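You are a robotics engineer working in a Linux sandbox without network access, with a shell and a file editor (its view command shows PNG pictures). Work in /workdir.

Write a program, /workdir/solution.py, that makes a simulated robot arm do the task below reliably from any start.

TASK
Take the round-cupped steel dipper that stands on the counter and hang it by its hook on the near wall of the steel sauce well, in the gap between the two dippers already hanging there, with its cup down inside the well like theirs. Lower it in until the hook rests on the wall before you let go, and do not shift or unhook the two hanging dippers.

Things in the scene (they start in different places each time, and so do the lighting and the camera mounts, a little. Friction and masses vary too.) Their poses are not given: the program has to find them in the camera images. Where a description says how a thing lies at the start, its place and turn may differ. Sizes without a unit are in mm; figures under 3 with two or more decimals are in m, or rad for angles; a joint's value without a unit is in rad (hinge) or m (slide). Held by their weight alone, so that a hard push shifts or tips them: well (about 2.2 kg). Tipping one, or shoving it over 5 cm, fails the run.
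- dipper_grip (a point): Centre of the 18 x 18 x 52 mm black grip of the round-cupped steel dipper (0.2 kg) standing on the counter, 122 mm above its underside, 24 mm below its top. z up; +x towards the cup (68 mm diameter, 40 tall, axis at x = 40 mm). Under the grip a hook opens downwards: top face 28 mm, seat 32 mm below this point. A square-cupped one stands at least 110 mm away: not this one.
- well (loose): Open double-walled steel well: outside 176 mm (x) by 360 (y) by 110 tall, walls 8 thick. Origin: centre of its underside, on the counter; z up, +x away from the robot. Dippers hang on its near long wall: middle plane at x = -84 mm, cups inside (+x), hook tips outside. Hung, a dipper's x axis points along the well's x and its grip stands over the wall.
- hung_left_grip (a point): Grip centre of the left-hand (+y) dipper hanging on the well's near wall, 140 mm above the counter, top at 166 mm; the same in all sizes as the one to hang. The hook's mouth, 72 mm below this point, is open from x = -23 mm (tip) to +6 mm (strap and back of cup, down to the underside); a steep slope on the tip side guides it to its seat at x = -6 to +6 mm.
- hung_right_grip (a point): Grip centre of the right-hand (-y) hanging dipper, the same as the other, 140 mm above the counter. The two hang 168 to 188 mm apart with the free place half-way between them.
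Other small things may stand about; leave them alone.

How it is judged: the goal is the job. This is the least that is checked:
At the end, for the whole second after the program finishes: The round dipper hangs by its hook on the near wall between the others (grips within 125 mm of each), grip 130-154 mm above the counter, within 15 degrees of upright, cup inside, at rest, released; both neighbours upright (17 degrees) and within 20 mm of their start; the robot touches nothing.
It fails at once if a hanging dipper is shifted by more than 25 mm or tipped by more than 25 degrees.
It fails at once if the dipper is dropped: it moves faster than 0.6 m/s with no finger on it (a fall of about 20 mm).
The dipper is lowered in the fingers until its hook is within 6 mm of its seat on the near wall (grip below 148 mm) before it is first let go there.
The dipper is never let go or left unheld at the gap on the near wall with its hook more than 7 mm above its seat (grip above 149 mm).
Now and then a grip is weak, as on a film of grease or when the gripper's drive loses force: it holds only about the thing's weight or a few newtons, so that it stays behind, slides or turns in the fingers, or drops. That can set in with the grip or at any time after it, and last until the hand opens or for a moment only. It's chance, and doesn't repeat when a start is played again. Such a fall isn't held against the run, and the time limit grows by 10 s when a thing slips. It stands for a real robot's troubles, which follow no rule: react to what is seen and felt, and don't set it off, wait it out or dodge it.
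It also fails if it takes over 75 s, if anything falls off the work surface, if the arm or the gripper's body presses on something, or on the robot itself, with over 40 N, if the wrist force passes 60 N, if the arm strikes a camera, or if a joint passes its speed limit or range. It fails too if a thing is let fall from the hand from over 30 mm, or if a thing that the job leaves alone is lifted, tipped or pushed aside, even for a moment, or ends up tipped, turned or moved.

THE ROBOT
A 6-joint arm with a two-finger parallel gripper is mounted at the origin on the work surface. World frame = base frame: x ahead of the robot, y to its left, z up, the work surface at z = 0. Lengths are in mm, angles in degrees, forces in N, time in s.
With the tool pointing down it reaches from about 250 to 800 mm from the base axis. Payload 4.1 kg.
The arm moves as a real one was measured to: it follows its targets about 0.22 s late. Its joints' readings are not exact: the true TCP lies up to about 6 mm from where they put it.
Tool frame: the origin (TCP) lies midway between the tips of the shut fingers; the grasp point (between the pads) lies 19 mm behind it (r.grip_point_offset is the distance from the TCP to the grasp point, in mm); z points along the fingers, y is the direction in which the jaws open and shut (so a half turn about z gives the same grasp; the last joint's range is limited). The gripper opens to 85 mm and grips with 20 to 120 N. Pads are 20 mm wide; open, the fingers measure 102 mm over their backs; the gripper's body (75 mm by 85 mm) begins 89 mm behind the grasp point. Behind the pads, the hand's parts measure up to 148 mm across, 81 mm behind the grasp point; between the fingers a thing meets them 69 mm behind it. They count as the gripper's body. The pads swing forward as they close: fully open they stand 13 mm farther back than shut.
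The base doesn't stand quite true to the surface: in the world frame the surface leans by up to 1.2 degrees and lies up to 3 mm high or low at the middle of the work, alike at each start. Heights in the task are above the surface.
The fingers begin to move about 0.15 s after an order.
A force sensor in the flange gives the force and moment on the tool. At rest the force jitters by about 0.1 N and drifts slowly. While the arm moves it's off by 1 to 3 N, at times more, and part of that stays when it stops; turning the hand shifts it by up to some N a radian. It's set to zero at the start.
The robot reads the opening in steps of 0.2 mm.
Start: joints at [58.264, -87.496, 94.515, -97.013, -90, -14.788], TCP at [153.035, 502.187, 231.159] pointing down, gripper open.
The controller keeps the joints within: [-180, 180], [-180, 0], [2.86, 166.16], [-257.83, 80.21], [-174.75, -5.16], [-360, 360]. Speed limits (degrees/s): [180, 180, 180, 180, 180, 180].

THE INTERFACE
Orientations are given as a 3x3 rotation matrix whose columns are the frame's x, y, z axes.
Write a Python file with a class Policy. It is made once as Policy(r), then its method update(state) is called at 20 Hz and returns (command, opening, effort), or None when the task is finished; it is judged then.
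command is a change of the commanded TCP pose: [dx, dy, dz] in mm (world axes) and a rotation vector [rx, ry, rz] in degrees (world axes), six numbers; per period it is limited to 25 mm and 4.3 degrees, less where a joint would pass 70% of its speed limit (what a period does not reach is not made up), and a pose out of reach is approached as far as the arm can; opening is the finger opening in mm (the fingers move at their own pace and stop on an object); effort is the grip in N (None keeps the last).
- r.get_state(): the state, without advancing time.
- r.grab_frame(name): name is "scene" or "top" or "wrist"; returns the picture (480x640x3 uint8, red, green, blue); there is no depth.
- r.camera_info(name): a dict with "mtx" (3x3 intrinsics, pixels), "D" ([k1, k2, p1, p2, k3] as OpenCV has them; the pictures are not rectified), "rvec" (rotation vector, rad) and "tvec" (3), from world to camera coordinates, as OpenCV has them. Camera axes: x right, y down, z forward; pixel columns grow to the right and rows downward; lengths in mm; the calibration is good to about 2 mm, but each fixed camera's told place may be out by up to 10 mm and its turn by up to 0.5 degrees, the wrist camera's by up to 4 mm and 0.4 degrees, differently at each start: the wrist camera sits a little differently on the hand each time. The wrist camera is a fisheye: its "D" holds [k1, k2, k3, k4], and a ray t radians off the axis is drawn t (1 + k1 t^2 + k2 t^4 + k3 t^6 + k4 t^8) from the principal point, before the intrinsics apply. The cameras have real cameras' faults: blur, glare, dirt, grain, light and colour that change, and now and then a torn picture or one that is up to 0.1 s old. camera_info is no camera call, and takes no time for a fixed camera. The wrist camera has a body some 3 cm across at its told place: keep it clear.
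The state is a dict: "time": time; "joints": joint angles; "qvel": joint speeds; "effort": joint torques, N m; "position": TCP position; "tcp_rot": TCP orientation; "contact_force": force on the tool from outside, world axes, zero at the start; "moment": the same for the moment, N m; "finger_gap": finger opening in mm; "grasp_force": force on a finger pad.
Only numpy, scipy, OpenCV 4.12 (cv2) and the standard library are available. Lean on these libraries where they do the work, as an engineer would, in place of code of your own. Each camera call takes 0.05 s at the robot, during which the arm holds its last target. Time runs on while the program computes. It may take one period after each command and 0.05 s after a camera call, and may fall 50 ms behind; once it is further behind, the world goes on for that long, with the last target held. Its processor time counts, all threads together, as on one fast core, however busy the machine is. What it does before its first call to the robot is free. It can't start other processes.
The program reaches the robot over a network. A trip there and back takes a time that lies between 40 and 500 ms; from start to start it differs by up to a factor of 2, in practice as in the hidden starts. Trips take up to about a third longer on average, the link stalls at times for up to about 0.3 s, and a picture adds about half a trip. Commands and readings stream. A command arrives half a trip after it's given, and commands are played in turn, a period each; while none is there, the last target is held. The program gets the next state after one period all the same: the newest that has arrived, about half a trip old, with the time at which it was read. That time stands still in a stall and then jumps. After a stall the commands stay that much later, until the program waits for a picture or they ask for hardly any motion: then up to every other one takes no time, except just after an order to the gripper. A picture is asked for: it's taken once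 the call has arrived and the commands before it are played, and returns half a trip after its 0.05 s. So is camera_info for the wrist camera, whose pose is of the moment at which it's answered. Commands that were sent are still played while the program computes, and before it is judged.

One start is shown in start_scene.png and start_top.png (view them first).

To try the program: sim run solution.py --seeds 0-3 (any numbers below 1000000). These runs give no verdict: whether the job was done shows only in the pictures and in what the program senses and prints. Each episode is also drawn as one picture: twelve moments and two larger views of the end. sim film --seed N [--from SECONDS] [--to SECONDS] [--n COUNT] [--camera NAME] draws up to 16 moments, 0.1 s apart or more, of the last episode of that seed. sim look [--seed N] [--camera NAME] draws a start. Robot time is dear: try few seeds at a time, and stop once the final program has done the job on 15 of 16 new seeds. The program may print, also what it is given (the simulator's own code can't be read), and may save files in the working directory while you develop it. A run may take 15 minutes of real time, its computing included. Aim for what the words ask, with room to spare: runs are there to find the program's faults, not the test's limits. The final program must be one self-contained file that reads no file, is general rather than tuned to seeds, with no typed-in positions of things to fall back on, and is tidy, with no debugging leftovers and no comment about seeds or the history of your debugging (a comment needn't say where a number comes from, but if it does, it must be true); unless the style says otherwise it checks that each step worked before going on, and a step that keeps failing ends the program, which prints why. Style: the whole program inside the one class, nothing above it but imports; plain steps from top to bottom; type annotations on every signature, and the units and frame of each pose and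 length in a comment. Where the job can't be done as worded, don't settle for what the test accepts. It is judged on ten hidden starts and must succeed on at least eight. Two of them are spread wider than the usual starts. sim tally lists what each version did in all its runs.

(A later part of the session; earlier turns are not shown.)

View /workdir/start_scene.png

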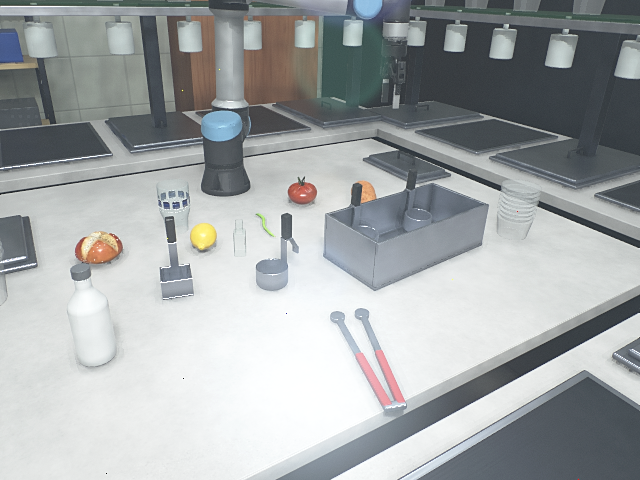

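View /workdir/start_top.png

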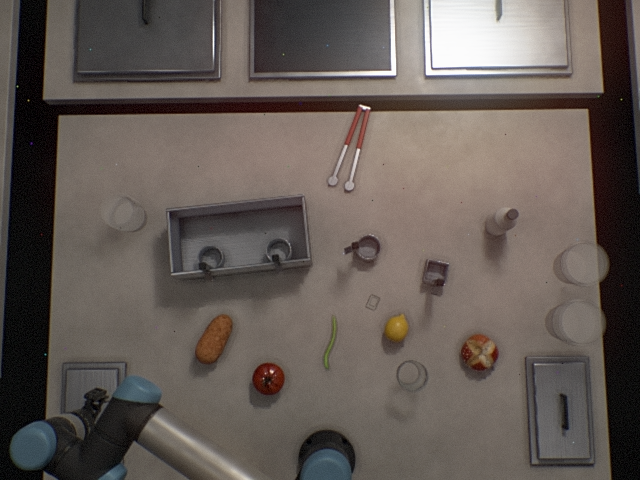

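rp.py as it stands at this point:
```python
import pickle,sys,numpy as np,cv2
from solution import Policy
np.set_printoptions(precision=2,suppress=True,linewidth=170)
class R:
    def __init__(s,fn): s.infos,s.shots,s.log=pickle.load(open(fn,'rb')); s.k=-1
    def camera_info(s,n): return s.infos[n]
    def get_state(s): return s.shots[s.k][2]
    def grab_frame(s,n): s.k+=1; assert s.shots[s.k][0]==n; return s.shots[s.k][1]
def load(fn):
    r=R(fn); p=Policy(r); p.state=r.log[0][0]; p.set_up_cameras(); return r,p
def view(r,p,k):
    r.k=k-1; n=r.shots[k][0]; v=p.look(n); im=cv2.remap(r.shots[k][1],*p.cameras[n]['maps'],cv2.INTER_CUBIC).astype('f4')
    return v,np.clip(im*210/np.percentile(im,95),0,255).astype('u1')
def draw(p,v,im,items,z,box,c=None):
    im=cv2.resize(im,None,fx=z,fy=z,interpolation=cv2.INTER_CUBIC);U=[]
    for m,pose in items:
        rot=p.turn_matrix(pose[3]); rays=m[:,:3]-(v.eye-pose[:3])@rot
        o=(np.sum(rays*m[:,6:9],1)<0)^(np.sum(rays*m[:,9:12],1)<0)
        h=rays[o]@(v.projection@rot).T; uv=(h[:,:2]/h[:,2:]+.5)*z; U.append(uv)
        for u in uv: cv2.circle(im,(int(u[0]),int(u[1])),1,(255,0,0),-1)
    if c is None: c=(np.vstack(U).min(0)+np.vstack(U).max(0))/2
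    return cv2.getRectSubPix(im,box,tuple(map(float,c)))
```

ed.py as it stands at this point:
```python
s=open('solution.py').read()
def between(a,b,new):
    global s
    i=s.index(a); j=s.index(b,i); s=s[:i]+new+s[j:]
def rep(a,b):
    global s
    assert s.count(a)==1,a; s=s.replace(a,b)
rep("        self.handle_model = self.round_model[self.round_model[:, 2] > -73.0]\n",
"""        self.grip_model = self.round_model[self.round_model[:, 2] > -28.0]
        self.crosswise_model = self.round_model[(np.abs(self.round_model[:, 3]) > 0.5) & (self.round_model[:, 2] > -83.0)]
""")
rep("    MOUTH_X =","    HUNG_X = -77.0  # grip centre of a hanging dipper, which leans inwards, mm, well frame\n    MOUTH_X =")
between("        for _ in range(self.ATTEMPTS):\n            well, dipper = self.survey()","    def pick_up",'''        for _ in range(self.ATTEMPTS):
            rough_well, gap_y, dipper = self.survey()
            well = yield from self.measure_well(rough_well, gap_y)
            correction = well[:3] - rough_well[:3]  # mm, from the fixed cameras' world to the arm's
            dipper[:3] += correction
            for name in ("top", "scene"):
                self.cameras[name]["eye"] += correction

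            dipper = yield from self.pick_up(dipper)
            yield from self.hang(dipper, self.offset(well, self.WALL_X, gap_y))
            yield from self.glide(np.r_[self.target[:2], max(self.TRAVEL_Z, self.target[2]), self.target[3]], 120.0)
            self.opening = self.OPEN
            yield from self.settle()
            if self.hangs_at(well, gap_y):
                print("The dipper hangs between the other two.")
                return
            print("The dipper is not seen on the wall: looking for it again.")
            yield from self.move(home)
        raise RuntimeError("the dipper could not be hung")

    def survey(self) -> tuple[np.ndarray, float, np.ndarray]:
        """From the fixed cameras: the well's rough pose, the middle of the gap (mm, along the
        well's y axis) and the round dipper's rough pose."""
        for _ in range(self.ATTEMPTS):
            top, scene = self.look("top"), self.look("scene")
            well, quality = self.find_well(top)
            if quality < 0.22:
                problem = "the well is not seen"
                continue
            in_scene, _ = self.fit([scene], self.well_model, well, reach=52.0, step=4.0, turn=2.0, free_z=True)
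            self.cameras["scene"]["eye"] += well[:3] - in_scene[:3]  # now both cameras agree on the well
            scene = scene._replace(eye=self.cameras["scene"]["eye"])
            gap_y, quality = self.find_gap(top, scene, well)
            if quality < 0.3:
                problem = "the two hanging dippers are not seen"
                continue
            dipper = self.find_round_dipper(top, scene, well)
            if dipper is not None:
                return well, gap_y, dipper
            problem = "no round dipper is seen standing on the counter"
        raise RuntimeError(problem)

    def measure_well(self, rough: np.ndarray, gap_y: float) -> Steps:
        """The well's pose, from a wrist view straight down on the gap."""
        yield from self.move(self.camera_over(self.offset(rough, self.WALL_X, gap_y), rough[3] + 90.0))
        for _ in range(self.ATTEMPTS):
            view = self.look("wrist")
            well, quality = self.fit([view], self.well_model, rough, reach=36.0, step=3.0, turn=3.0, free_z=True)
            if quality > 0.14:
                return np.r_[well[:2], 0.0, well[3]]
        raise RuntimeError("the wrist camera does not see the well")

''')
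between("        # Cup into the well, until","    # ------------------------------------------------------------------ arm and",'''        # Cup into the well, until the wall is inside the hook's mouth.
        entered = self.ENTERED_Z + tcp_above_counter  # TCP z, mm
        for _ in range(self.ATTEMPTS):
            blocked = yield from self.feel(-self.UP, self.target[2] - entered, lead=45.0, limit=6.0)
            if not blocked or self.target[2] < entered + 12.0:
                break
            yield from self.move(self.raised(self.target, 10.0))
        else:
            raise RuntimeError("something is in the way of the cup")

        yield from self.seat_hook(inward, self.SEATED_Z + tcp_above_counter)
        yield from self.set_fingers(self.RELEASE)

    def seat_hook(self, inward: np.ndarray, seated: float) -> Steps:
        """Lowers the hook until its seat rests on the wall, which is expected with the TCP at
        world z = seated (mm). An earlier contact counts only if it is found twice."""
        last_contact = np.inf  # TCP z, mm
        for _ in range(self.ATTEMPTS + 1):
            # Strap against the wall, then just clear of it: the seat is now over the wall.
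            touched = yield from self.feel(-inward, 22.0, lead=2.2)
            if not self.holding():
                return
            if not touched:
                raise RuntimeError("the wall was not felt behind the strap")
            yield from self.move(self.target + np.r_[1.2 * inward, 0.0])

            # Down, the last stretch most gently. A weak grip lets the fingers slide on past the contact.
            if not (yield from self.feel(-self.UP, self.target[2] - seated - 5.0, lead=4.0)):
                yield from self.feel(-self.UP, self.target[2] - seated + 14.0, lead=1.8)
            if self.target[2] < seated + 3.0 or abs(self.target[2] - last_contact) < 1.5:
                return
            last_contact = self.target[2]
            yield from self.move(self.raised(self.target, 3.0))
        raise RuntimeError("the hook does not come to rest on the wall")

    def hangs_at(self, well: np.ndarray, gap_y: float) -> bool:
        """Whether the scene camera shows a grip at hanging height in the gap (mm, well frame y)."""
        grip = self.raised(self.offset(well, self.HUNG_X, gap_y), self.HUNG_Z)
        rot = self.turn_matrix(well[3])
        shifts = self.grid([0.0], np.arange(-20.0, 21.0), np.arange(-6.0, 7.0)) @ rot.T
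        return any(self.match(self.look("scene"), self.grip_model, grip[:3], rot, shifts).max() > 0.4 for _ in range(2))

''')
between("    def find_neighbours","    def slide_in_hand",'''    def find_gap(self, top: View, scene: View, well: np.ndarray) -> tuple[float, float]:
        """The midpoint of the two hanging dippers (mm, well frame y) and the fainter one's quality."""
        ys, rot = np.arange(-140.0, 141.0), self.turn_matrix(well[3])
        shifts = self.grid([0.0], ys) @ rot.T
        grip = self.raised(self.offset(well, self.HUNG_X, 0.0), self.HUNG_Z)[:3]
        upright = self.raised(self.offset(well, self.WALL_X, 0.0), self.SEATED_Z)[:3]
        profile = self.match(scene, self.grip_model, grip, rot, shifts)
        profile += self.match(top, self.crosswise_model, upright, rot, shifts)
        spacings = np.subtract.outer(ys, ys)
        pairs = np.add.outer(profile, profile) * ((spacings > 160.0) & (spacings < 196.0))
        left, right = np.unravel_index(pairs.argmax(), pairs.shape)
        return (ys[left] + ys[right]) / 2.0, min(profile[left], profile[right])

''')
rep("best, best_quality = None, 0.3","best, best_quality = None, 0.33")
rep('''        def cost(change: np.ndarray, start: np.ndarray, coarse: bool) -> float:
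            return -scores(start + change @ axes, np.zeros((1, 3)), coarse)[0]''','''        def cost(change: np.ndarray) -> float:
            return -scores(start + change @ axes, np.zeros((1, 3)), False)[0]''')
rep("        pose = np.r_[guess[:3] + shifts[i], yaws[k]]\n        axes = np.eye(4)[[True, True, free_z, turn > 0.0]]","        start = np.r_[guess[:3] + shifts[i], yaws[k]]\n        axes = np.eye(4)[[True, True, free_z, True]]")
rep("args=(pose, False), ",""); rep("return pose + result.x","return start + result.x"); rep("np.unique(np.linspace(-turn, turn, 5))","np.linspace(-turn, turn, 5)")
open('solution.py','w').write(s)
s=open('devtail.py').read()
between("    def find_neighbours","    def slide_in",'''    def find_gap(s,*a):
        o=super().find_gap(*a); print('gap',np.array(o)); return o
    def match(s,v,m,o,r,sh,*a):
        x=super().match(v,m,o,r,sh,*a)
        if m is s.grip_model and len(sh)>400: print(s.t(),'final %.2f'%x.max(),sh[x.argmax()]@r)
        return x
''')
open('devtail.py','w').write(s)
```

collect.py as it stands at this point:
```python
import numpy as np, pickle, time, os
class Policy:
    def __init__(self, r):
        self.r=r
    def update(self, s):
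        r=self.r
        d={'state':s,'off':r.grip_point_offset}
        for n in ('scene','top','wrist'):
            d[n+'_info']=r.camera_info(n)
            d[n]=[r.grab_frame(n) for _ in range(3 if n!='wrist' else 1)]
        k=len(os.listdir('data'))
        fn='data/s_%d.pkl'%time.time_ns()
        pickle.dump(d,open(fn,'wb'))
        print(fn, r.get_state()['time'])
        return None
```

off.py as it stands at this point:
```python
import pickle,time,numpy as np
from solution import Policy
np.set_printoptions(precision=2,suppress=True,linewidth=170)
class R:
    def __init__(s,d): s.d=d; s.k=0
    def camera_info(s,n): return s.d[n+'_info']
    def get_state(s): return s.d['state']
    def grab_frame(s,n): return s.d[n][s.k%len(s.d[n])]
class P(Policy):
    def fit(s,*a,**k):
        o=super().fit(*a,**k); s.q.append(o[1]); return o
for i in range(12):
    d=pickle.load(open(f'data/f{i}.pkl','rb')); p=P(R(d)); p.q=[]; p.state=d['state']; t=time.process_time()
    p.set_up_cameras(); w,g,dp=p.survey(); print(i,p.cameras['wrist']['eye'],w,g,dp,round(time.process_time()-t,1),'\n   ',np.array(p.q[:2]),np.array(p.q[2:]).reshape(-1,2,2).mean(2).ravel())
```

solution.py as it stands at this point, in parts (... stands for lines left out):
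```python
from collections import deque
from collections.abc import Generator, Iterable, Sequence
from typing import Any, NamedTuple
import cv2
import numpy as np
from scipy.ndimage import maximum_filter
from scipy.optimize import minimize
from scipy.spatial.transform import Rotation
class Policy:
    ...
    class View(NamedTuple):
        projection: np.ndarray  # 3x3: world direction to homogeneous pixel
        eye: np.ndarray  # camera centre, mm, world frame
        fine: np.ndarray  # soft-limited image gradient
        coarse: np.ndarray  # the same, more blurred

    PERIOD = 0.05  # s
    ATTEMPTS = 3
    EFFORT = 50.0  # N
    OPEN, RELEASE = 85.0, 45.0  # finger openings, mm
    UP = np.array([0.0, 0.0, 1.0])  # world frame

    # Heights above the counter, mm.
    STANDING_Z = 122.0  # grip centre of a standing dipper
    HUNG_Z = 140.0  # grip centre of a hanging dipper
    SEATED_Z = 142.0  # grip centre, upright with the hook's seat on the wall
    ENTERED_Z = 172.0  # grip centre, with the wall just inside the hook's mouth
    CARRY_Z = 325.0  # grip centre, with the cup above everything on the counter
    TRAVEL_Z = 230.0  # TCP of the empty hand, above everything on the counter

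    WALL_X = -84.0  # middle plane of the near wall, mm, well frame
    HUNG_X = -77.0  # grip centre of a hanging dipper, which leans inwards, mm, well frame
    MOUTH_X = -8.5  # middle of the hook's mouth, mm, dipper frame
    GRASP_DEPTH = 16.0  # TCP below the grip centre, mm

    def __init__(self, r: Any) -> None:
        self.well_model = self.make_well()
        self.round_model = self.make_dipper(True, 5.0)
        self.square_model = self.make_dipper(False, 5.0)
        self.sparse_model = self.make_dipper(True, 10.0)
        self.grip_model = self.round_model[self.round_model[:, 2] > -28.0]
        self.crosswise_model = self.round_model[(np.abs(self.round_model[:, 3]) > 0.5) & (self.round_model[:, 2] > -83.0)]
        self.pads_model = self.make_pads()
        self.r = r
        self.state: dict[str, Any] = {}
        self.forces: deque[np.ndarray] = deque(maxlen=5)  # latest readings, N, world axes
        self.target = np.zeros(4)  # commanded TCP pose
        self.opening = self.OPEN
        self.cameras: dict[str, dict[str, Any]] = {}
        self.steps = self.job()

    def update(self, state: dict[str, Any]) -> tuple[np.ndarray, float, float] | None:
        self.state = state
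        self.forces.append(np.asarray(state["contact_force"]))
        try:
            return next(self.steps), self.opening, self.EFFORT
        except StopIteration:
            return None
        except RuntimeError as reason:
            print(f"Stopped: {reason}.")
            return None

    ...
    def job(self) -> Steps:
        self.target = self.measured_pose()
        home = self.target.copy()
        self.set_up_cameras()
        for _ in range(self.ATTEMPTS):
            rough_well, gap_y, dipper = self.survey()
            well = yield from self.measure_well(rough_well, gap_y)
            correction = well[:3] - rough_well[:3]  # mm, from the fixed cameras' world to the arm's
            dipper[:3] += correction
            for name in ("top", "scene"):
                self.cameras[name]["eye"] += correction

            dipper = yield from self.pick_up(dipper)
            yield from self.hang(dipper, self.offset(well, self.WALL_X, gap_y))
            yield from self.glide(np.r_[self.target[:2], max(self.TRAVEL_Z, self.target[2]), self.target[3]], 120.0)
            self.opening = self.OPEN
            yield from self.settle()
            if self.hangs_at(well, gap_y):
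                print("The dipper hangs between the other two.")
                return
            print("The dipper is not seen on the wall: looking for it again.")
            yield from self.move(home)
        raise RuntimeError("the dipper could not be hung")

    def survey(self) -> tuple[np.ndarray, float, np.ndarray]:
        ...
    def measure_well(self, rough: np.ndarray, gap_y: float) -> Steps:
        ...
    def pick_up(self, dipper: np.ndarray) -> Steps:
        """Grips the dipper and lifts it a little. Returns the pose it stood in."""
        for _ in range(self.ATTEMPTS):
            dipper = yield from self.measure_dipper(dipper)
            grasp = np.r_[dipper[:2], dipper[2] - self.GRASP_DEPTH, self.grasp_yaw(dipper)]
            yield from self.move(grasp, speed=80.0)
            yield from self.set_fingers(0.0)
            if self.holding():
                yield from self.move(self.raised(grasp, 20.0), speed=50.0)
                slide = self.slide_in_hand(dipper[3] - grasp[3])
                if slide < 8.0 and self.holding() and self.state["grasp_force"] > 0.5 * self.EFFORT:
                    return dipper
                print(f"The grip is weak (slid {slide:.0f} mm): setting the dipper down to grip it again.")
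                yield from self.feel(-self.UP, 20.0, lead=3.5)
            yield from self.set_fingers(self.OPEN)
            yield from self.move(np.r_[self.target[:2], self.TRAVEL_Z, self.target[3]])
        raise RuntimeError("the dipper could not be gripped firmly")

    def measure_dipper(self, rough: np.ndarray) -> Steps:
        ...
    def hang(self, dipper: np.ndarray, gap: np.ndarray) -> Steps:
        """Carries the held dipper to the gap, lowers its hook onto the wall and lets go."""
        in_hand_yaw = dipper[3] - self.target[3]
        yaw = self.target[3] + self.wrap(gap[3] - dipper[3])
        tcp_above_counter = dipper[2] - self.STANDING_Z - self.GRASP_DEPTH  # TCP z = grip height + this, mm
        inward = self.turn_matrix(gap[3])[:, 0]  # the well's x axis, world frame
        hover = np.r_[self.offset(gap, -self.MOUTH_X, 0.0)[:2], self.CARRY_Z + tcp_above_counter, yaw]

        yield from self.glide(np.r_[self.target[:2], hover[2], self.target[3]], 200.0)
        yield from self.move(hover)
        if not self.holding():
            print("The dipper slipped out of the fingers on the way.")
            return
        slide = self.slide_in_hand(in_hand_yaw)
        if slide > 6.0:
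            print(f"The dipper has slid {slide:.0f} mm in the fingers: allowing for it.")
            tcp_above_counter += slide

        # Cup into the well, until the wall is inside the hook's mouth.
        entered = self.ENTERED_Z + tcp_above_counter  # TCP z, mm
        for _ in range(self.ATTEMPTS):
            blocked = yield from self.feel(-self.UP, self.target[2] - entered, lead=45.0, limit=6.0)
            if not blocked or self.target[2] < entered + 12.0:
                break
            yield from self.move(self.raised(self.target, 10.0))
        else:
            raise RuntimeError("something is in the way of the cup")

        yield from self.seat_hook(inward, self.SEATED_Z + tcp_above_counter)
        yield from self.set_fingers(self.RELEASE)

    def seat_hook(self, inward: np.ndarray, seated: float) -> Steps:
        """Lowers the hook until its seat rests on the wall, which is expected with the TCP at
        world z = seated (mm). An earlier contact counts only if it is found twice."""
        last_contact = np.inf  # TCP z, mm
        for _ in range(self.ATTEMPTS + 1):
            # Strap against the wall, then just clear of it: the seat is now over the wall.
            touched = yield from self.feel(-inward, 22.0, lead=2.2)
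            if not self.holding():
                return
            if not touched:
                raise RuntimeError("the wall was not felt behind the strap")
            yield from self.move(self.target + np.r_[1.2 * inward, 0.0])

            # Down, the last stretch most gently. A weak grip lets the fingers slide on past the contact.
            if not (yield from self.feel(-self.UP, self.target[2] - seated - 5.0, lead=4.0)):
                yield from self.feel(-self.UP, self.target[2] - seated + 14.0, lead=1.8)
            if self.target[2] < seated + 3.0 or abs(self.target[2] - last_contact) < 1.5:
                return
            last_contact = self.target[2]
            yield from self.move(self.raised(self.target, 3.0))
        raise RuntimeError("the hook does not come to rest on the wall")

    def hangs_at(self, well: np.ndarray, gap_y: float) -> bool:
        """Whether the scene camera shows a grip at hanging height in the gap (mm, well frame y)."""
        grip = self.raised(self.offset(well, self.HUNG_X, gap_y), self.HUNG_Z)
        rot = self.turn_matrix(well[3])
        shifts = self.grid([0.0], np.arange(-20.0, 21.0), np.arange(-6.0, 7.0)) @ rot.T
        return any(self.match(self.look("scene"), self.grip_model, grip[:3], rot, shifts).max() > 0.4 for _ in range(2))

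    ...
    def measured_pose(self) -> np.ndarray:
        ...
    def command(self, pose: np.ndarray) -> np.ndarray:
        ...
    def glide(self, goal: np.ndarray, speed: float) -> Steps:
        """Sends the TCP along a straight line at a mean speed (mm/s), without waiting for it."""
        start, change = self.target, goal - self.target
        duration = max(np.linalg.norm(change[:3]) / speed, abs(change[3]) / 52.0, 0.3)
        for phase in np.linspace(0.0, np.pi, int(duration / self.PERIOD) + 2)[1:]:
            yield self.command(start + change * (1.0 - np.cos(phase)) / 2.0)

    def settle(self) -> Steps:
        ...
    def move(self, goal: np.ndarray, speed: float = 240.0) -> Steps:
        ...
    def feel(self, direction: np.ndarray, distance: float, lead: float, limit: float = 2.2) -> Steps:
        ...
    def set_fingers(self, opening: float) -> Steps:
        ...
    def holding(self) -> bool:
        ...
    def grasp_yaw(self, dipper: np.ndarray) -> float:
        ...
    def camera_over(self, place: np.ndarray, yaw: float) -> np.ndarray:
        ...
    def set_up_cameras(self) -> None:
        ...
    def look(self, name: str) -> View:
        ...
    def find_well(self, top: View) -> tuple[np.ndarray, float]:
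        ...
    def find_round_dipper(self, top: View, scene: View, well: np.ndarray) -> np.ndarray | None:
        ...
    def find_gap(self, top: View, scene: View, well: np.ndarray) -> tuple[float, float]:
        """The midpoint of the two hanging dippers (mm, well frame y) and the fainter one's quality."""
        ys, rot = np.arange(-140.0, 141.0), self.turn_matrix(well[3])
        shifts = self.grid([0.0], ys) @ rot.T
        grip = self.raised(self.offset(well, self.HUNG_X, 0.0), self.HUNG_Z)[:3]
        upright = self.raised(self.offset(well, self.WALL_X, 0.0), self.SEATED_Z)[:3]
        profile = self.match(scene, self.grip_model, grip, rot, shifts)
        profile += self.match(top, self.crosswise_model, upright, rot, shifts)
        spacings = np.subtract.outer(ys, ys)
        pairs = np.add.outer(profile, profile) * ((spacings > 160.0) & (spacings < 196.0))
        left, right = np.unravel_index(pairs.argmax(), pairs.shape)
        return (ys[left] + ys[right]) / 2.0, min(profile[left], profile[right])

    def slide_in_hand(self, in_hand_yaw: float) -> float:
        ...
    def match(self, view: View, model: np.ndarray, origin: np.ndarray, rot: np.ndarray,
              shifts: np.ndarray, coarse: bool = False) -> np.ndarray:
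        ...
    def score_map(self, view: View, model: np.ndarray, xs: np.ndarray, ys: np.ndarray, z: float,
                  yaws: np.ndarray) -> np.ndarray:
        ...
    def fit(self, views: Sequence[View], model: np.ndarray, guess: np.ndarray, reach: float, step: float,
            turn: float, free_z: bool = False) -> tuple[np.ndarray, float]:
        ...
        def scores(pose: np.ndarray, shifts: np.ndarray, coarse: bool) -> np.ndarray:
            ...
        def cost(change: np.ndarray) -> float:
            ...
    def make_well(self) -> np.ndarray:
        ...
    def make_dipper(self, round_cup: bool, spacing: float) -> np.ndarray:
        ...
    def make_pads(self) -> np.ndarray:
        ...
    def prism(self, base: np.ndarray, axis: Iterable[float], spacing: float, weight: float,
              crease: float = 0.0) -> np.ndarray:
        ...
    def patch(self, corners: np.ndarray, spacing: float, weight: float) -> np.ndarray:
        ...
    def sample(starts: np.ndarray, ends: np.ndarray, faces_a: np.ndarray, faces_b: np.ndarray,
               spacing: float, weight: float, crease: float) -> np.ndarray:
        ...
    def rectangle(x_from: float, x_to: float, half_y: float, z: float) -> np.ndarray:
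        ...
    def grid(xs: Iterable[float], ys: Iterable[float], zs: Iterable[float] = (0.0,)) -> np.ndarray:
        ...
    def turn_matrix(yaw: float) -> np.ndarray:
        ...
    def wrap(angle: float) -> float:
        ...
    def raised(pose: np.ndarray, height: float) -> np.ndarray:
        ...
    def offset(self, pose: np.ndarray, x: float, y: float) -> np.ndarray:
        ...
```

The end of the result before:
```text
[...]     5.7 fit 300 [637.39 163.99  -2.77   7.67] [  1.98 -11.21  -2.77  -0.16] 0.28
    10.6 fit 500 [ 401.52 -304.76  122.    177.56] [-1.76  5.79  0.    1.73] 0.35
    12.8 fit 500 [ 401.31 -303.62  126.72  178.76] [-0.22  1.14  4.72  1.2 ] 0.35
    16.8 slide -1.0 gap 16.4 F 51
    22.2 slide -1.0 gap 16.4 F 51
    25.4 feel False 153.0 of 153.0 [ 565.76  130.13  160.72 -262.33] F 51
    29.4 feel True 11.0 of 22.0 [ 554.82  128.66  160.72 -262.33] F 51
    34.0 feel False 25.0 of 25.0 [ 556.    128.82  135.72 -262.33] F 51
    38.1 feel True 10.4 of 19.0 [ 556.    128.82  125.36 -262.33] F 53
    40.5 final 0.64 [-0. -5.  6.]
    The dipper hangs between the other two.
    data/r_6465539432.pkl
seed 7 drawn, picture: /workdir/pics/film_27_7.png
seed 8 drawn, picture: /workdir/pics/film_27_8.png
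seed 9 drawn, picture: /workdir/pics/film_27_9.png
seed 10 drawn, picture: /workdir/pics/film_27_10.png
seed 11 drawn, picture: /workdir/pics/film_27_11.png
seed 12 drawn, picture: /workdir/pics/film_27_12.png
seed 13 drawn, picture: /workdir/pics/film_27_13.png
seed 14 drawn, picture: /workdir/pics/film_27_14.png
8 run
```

```bash
cd /workdir; i=7; for f in 6375121716 6370559906 6360243345 6372162708 6455486280 6463656072 6480130014 6465539432; do mv data/r_$f.pkl data/r$i.pkl; i=$((i+1)); done
cat > t9.py <<'E'
from rp import *
o=[]
for i in range(7,15):
    r,p=load(f'data/r{i}.pkl'); w,g,d=p.survey(); rot=p.turn_matrix(w[3])
    v0,_=view(r,p,2); v,im=view(r,p,len(r.shots)-1); res=[]
    for vv,ks in ((v0,(-89,89)),(v,(-89,0,89))):
      for k in ks:
        grip=p.raised(p.offset(w,p.HUNG_X,g+k),140); sh=p.grid([0.],np.arange(-20,21,.5),np.arange(-10,15,.5))
        s=p.match(vv,p.grip_model,grip[:3],rot,sh@rot.T); res.append(sh[s.argmax()][1:]+[k,0])
    res=np.array(res); print(i,res.ravel(),'off-centre',res[3,0]-(res[2,0]+res[4,0])/2,'higher',res[3,1]-(res[2,1]+res[4,1])/2)
    o.append(draw(p,v,im,[(p.grip_model[:1],p.raised(p.offset(w,-84,g),120))],4,(480,440),c=(lambda h:h[:2]/h[2]*4)(v.projection@(p.raised(p.offset(w,-84,g),120)[:3]-v.eye))))
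cv2.imwrite('pics/z.png',np.vstack([np.hstack(o[:4]),np.hstack(o[4:])])[...,::-1])
E
python3 t9.py
```

View /workdir/pics/z.png

```text
7 [-88.    7.   93.    5.5 -88.    7.   -7.5   5.   92.    5.5] off-centre -9.5 higher -1.25
8 [-90.5   7.   88.5   5.5 -91.    8.5   1.5   7.   88.    5.5] off-centre 3.0 higher 0.0
9 [-87.5   6.5  89.5   6.5 -88.    6.5  -3.5   6.5  88.    5.5] off-centre -3.5 higher 0.5
10 [-93.5   7.5  96.    5.5 -94.    7.5  -4.5   5.   95.    5. ] off-centre -5.0 higher -1.25
11 [-90.5   7.   90.    5.5 -91.    8.   -5.    8.   89.5   5. ] off-centre -4.25 higher 1.5
12 [-93.5   4.5  92.    2.5 -94.5   5.5  -5.    4.5  91.5   3. ] off-centre -3.5 higher 0.25
13 [-92.5   6.5  95.5   4.5 -92.5   6.5  -3.5   4.5  93.5   3. ] off-centre -4.0 higher -0.25
14 [-92.    5.   90.    4.5 -93.    6.   -4.5   6.   89.5   5. ] off-centre -2.75 higher 0.5
```

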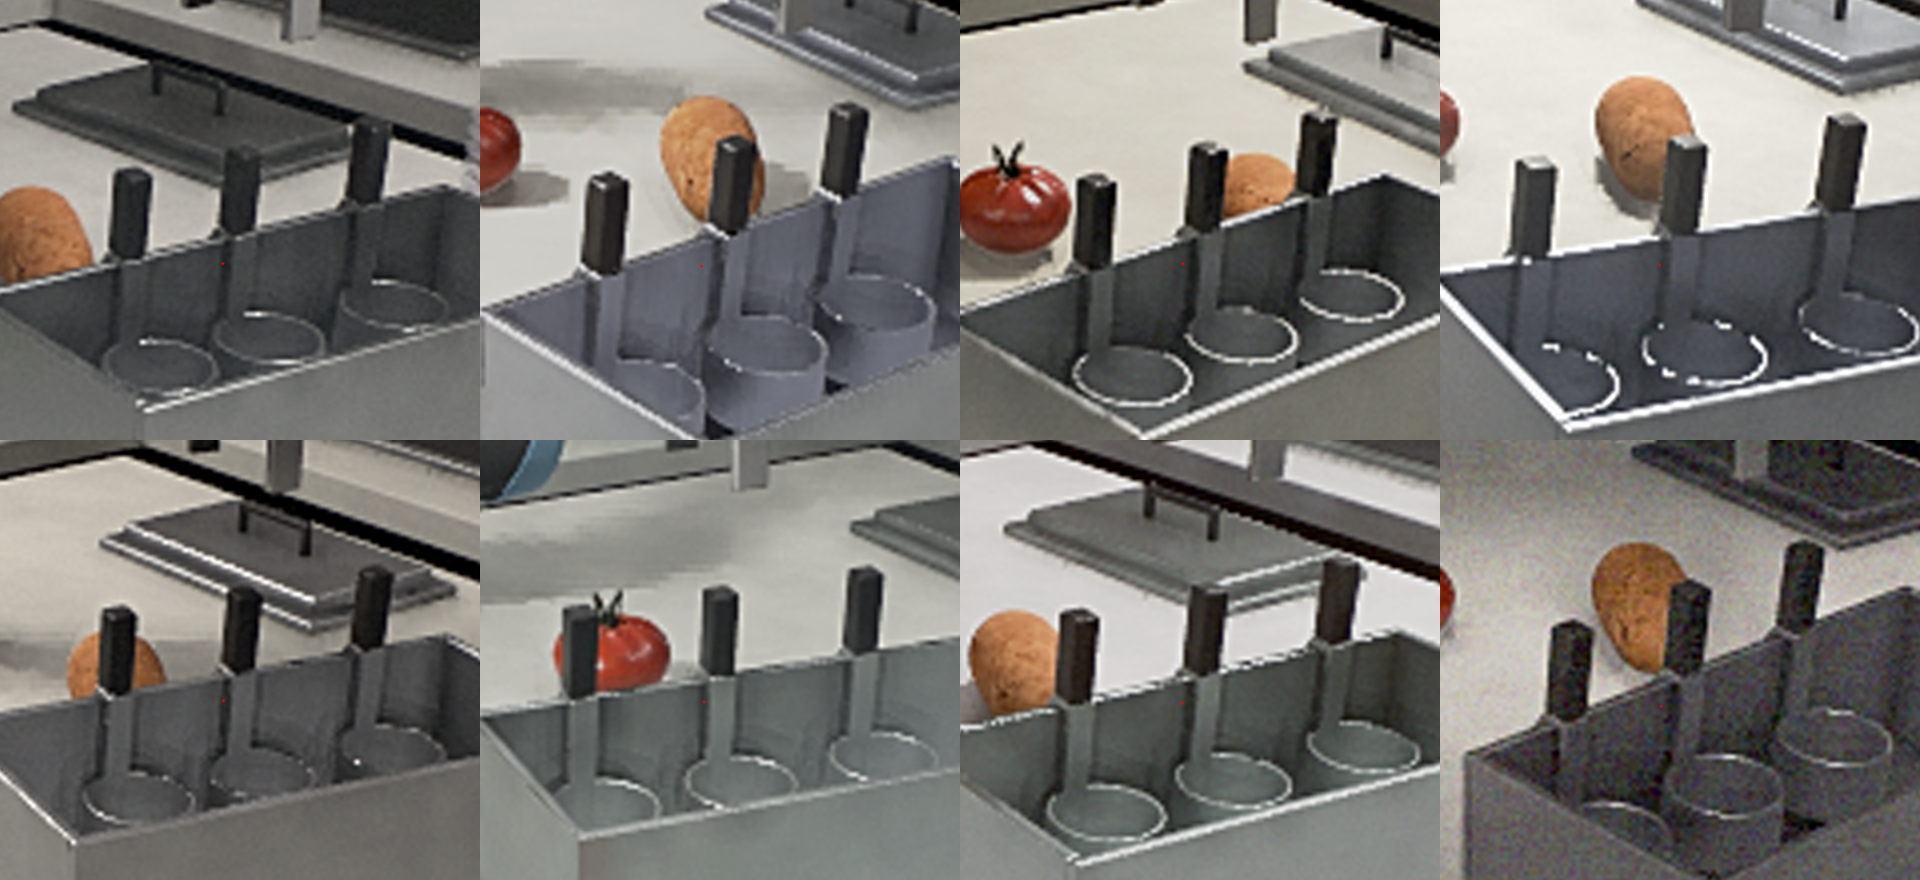

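```bash
cd /workdir; cat > t10.py <<'E'
from rp import *
off=dict(zip(range(7,15),(-9.5,3,-3.5,-5,-4.25,-3.5,-4,-2.75))); A=[]
for i in range(7,15):
    r,p=load(f'data/r{i}.pkl'); w,g,d=p.survey(); rot=p.turn_matrix(w[3]); t=g-off[i]
    top=view(r,p,1)[0]; sc=view(r,p,2)[0]; wr=view(r,p,3)[0]; ww,_=p.fit([wr],p.well_model,w,36.,3.,3.,True)
    ys=np.arange(-140,141.)
    def pr(v,m,w,x,zs):
        rot=p.turn_matrix(w[3]); return p.match(v,m,p.offset(w,x,0)[:3]+[0,0,142],rot,p.grid([0.],ys,zs)@rot.T).reshape(len(zs),-1).max(0)
    def pk(s,c=None):
        sp=np.subtract.outer(ys,ys); P=np.add.outer(s,s)*((sp>160)&(sp<196))
        if c is not None: P*=abs(np.add.outer(ys,ys)/2-c)<9
        l,r=np.unravel_index(P.argmax(),P.shape); return (ys[l]+ys[r])/2
    S=pr(sc,p.grip_model,w,-82,[-2,0,2,4]); T=pr(top,p.crosswise_model,w,-84,[0]); W=pr(wr,p.crosswise_model,ww,-83,[0])
    A.append(np.array([pk(S),pk(T),pk(W,pk(S)),pk(S+T),pk(S+T+W),pk(S+3*W)])-t); print(i,A[-1])
print(np.mean(A,0),np.std(A,0))
E
python3 t10.py
```

```text
7 [ -3.  -11.5  -9.   -5.5  -4.   -3. ]
8 [ 7.  -2.   9.5  6.5  6.   5.5]
9 [ 2.5 -5.5 -6.   1.   1.   1.5]
10 [ -1.  -10.    3.5  -1.   -1.5  -2. ]
11 [-1.25 -4.25 -6.75 -2.75 -1.75  0.25]
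12 [-2.  -0.5  2.5 -1.  -1.   0. ]
13 [ 1.  -9.5 -3.   0.5 -0.5  0.5]
14 [ 1.75 -0.75  4.25  0.75  1.25  2.75]
[ 0.62 -5.5  -0.62 -0.19 -0.06  0.69] [2.99 4.09 6.08 3.23 2.76 2.49]
```

```bash
cd /workdir; cat > ed2.py <<'E'
exec(open('ed.py').read().split('rep("        self.handle_model')[0])
rep("    HUNG_Z = 140.0  # grip centre of a hanging dipper\n","")
rep("HUNG_X = -77.0  # grip centre of a hanging dipper, which leans inwards, mm, well frame","HUNG_X = -82.0  # grip centre of a hanging dipper, which leans a little inwards, mm, well frame")
between("        yield from self.glide(np.r_[self.target[:2], hover[2]","    def seat_hook",'''        yield from self.glide(np.r_[self.target[:2], hover[2], self.target[3]], 200.0)
        yield from self.move(hover)

        # Cup into the well, until the wall is inside the hook's mouth.
        for _ in range(self.ATTEMPTS):
            if not self.holding():
                print("The dipper has slipped out of the fingers.")
                return
            entered = self.ENTERED_Z + tcp_above_counter  # TCP z, mm
            slide = self.slide_in_hand(in_hand_yaw)
            if slide > 6.0:
                print(f"The dipper has slid {slide:.0f} mm in the fingers: gripping harder and allowing for it.")
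                self.effort = self.FULL_EFFORT
                entered += slide
            if not (yield from self.feel(-self.UP, self.target[2] - entered, lead=45.0, limit=6.0)):
                break
            yield from self.move(self.raised(self.target, 10.0))
        else:
            raise RuntimeError("something is in the way of the cup")

        yield from self.seat_hook(inward, self.SEATED_Z + tcp_above_counter)
        yield from self.set_fingers(self.RELEASE)

''')
rep("or abs(self.target[2] - last_contact) < 1.5:","or self.target[2] > last_contact - 1.5:")
rep("An earlier contact counts only if it is found twice.","An earlier contact counts only if a second try gets no lower.")
rep("    EFFORT = 50.0  # N\n","    EFFORT, FULL_EFFORT = 50.0, 120.0  # N\n")
rep("        self.opening = self.OPEN\n        self.cameras","        self.opening, self.effort = self.OPEN, self.EFFORT\n        self.cameras")
rep("self.opening, self.EFFORT\n        except","self.opening, self.effort\n        except")
rep("            yield from self.set_fingers(0.0)\n","            self.effort = self.EFFORT\n            yield from self.set_fingers(0.0)\n")
rep("self.HUNG_X, gap_y), self.HUNG_Z)","self.HUNG_X, gap_y), self.SEATED_Z)")
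rep("np.arange(-6.0, 7.0)) @ rot.T","np.arange(-6.0, 9.0)) @ rot.T")
between("        shifts = self.grid([0.0], ys) @ rot.T","        spacings =",'''        grip = self.raised(self.offset(well, self.HUNG_X, 0.0), self.SEATED_Z)[:3]
        shifts = self.grid([0.0], ys, (-2.0, 0.0, 2.0, 4.0)) @ rot.T
        scores = self.match(scene, self.grip_model, grip, rot, shifts) + self.match(top, self.crosswise_model, grip, rot, shifts)
        profile = scores.reshape(-1, len(ys)).max(axis=0)
''')
rep("        duration = max(np.linalg.norm(change[:3]) / speed, abs(change[3]) / 52.0, 0.3)\n",
"""        swing = np.degrees(np.arctan2(goal[1], goal[0]) - np.arctan2(start[1], start[0]))  # about the base
        duration = max(np.linalg.norm(change[:3]) / speed, abs(change[3]) / 52.0, abs(change[3] - swing) / 65.0, 0.3)
""")
open('solution.py','w').write(s)
E
python3 ed2.py; sed -i 's/len(sh)>400/len(sh)==615/' devtail.py
sed -i "s/range(3 if n!='wrist' else 1)/range(1)/" collect.py; sim run collect.py --seeds 100-123 | grep -oE 'seed [0-9]+|data/s_[0-9]+.pkl' | paste - - | while read a n f; do mv $f data/f$n.pkl; done
sed -i 's/for i in range(12)/for i in range(100,124)/' off.py; cat >> off.py <<'E'
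    import cv2
    im=d['top'][0].copy(); c=p.cameras['top']
    def px(x): h=c['projection']@(x-c['eye']); return tuple(int(a*1.5) for a in h[:2]/h[2])
    im=cv2.resize(np.clip(im*(200/np.percentile(im,90)),0,255).astype('u1'),None,fx=1.5,fy=1.5,interpolation=cv2.INTER_CUBIC)
    cv2.circle(im,px(dp[:3]),2,(255,0,0),-1); cv2.circle(im,px(p.offset(dp,40,0)[:3]-[0,0,82]),24,(0,255,0),1); cv2.circle(im,px(p.offset(w,-84,g)[:3]+[0,0,110]),3,(255,0,0),-1)
    globals().setdefault('O',[]).append(im[230:490,220:760])
cv2.imwrite('pics/z.png',np.vstack([np.hstack(O[k:k+4]) for k in range(0,24,4)])[...,::-1])
E
OMP_NUM_THREADS=1 python3 off.py
```

View /workdir/pics/z.png

```text
100 [  83.33    3.76 -188.27] [524.76 225.55   0.   -10.51] -1.5 [ 489.04 -225.4   122.    261.93] 2.8 
    [0.45 0.56] [0.44 0.39 0.37 0.43 0.28 0.26]
101 [  82.33    2.75 -188.26] [573.16   1.75   0.     2.27] 20.0 [ 554.54 -237.96  122.    337.19] 2.7 
    [0.45 0.42] [0.44 0.39 0.39 0.44 0.29 0.27]
102 [  78.82    3.76 -188.27] [685.91 101.36   0.    -4.43] -8.5 [ 429.68 -229.1   122.     94.67] 2.9 
    [0.43 0.51] [0.52 0.46 0.42 0.48 0.35 0.33]
103 [  82.33    1.76 -188.26] [526.86  16.03   0.    -4.47] -5.0 [ 532.97 -304.56  122.    183.28] 3.0 
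    [0.4  0.54] [0.41 0.36 0.36 0.36 0.29 0.27]
104 [  82.32    4.28 -188.3 ] [584.71 173.86   0.    -8.14] 16.0 [ 568.59 -270.64  122.    280.51] 3.0 
    [0.47 0.51] [0.56 0.48 0.49 0.5  0.3  0.28]
105 [  79.82   -0.24 -188.26] [640.64 205.12   0.    -0.27] -25.0 [ 562.88 -315.51  122.     59.44] 3.2 
    [0.42 0.54] [0.48 0.41 0.38 0.42 0.32 0.3 ]
106 [  80.83    3.26 -188.28] [637.07 188.48   0.     9.12] 0.0 [ 666.82 -219.38  122.    171.71] 3.3 
    [0.45 0.56] [0.49 0.42 0.42 0.48 0.32 0.27]
107 [  80.33    2.24 -188.28] [651.83 150.95   0.     5.49] -24.0 [ 549.74 -321.95  122.    135.42] 3.0 
    [0.43 0.42] [0.44 0.41 0.38 0.44 0.3  0.29]
108 [  83.32    3.76 -188.25] [691.67  61.13   0.    -3.21] -19.5 [ 531.36 -258.72  122.    287.07] 3.2 
    [0.41 0.47] [0.51 0.43 0.45 0.49 0.31 0.3 ]
109 [  79.32   -0.24 -188.25] [681.69 202.32   0.    -3.67] -15.5 [ 600.38 -369.56  122.    109.32] 3.2 
    [0.4 0.5] [0.51 0.44 0.42 0.43 0.28 0.24]
110 [  82.83    3.25 -188.27] [658.64 228.59   0.     0.21] 20.0 [ 440.32 -128.23  122.    300.53] 3.1 
    [0.42 0.51] [0.47 0.41 0.4  0.47 0.33 0.28]
111 [  81.32    2.73 -188.27] [636.95 148.45   0.     3.4 ] -27.5 [ 633.29 -263.45  122.    128.64] 2.8 
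    [0.45 0.5 ] [0.48 0.52 0.51 0.45 0.35 0.29]
112 [  80.32    1.24 -188.27] [625.36 146.73   0.   -10.92] -4.0 [ 560.03 -170.34  122.     18.37] 2.9 
    [0.42 0.53] [0.49 0.42 0.42 0.47 0.32 0.28]
113 [  76.83    2.75 -188.26] [553.29 152.15   0.     2.33] 28.0 [ 603.25 -236.71  122.    233.61] 2.9 
    [0.4  0.48] [0.48 0.42 0.44 0.48 0.29 0.31]
114 [  82.32    3.26 -188.27] [686.75   4.5    0.    11.07] -37.0 [ 533.95 -367.16  122.      8.45] 3.2 
    [0.43 0.45] [0.45 0.38 0.43 0.43 0.3  0.31]
115 [  78.83    3.77 -188.28] [537.74 139.6    0.     7.48] -27.0 [ 436.91 -336.45  122.     71.98] 3.2 
    [0.38 0.51] [0.55 0.48 0.42 0.47 0.32 0.28]
116 [  77.33    5.27 -188.28] [605.01 182.36   0.    10.17] -1.5 [ 498.64 -241.07  122.    252.07] 3.0 
    [0.41 0.55] [0.45 0.39 0.37 0.39 0.29 0.29]
117 [  79.32    3.25 -188.27] [625.85  86.25   0.    -3.45] -15.0 [ 592.82 -315.26  122.     73.29] 2.7 
    [0.41 0.42] [0.51 0.43 0.39 0.42 0.3  0.28]
118 [  80.32    4.76 -188.26] [648.   143.09   0.    -6.51] -30.0 [ 403.91 -211.04  122.     47.53] 2.7 
    [0.44 0.45] [0.48 0.41 0.4  0.49 0.27 0.35]
119 [  84.33    2.26 -188.26] [633.14  74.27   0.    -8.28] -26.5 [ 479.32 -188.28  122.    297.38] 2.8 
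    [0.43 0.41] [0.45 0.39 0.39 0.43 0.3  0.25]
120 [  79.83    5.28 -188.26] [668.84  70.43   0.     3.69] 3.5 [ 432.88 -360.28  122.    228.74] 2.5 
    [0.42 0.43] [0.49 0.43 0.45 0.5  0.38 0.36]
121 [  78.32    1.25 -188.26] [507.69 277.94   0.    -5.66] 16.5 [ 568.78 -187.88  122.     51.41] 2.7 
    [0.45 0.53] [0.49 0.52 0.53 0.47 0.39 0.41]
122 [  81.82    2.76 -188.27] [550.48  63.67   0.    -6.99] -2.5 [ 674.39 -119.5   122.    310.89] 2.8 
    [0.41 0.5 ] [0.43 0.51 0.44 0.39 0.3  0.35]
123 [  81.33    3.75 -188.27] [692.19 164.75   0.    -6.98] 19.5 [ 547.85 -140.64  122.    232.86] 2.9 
    [0.4  0.39] [0.43 0.38 0.29 0.34 0.37 0.33]
```

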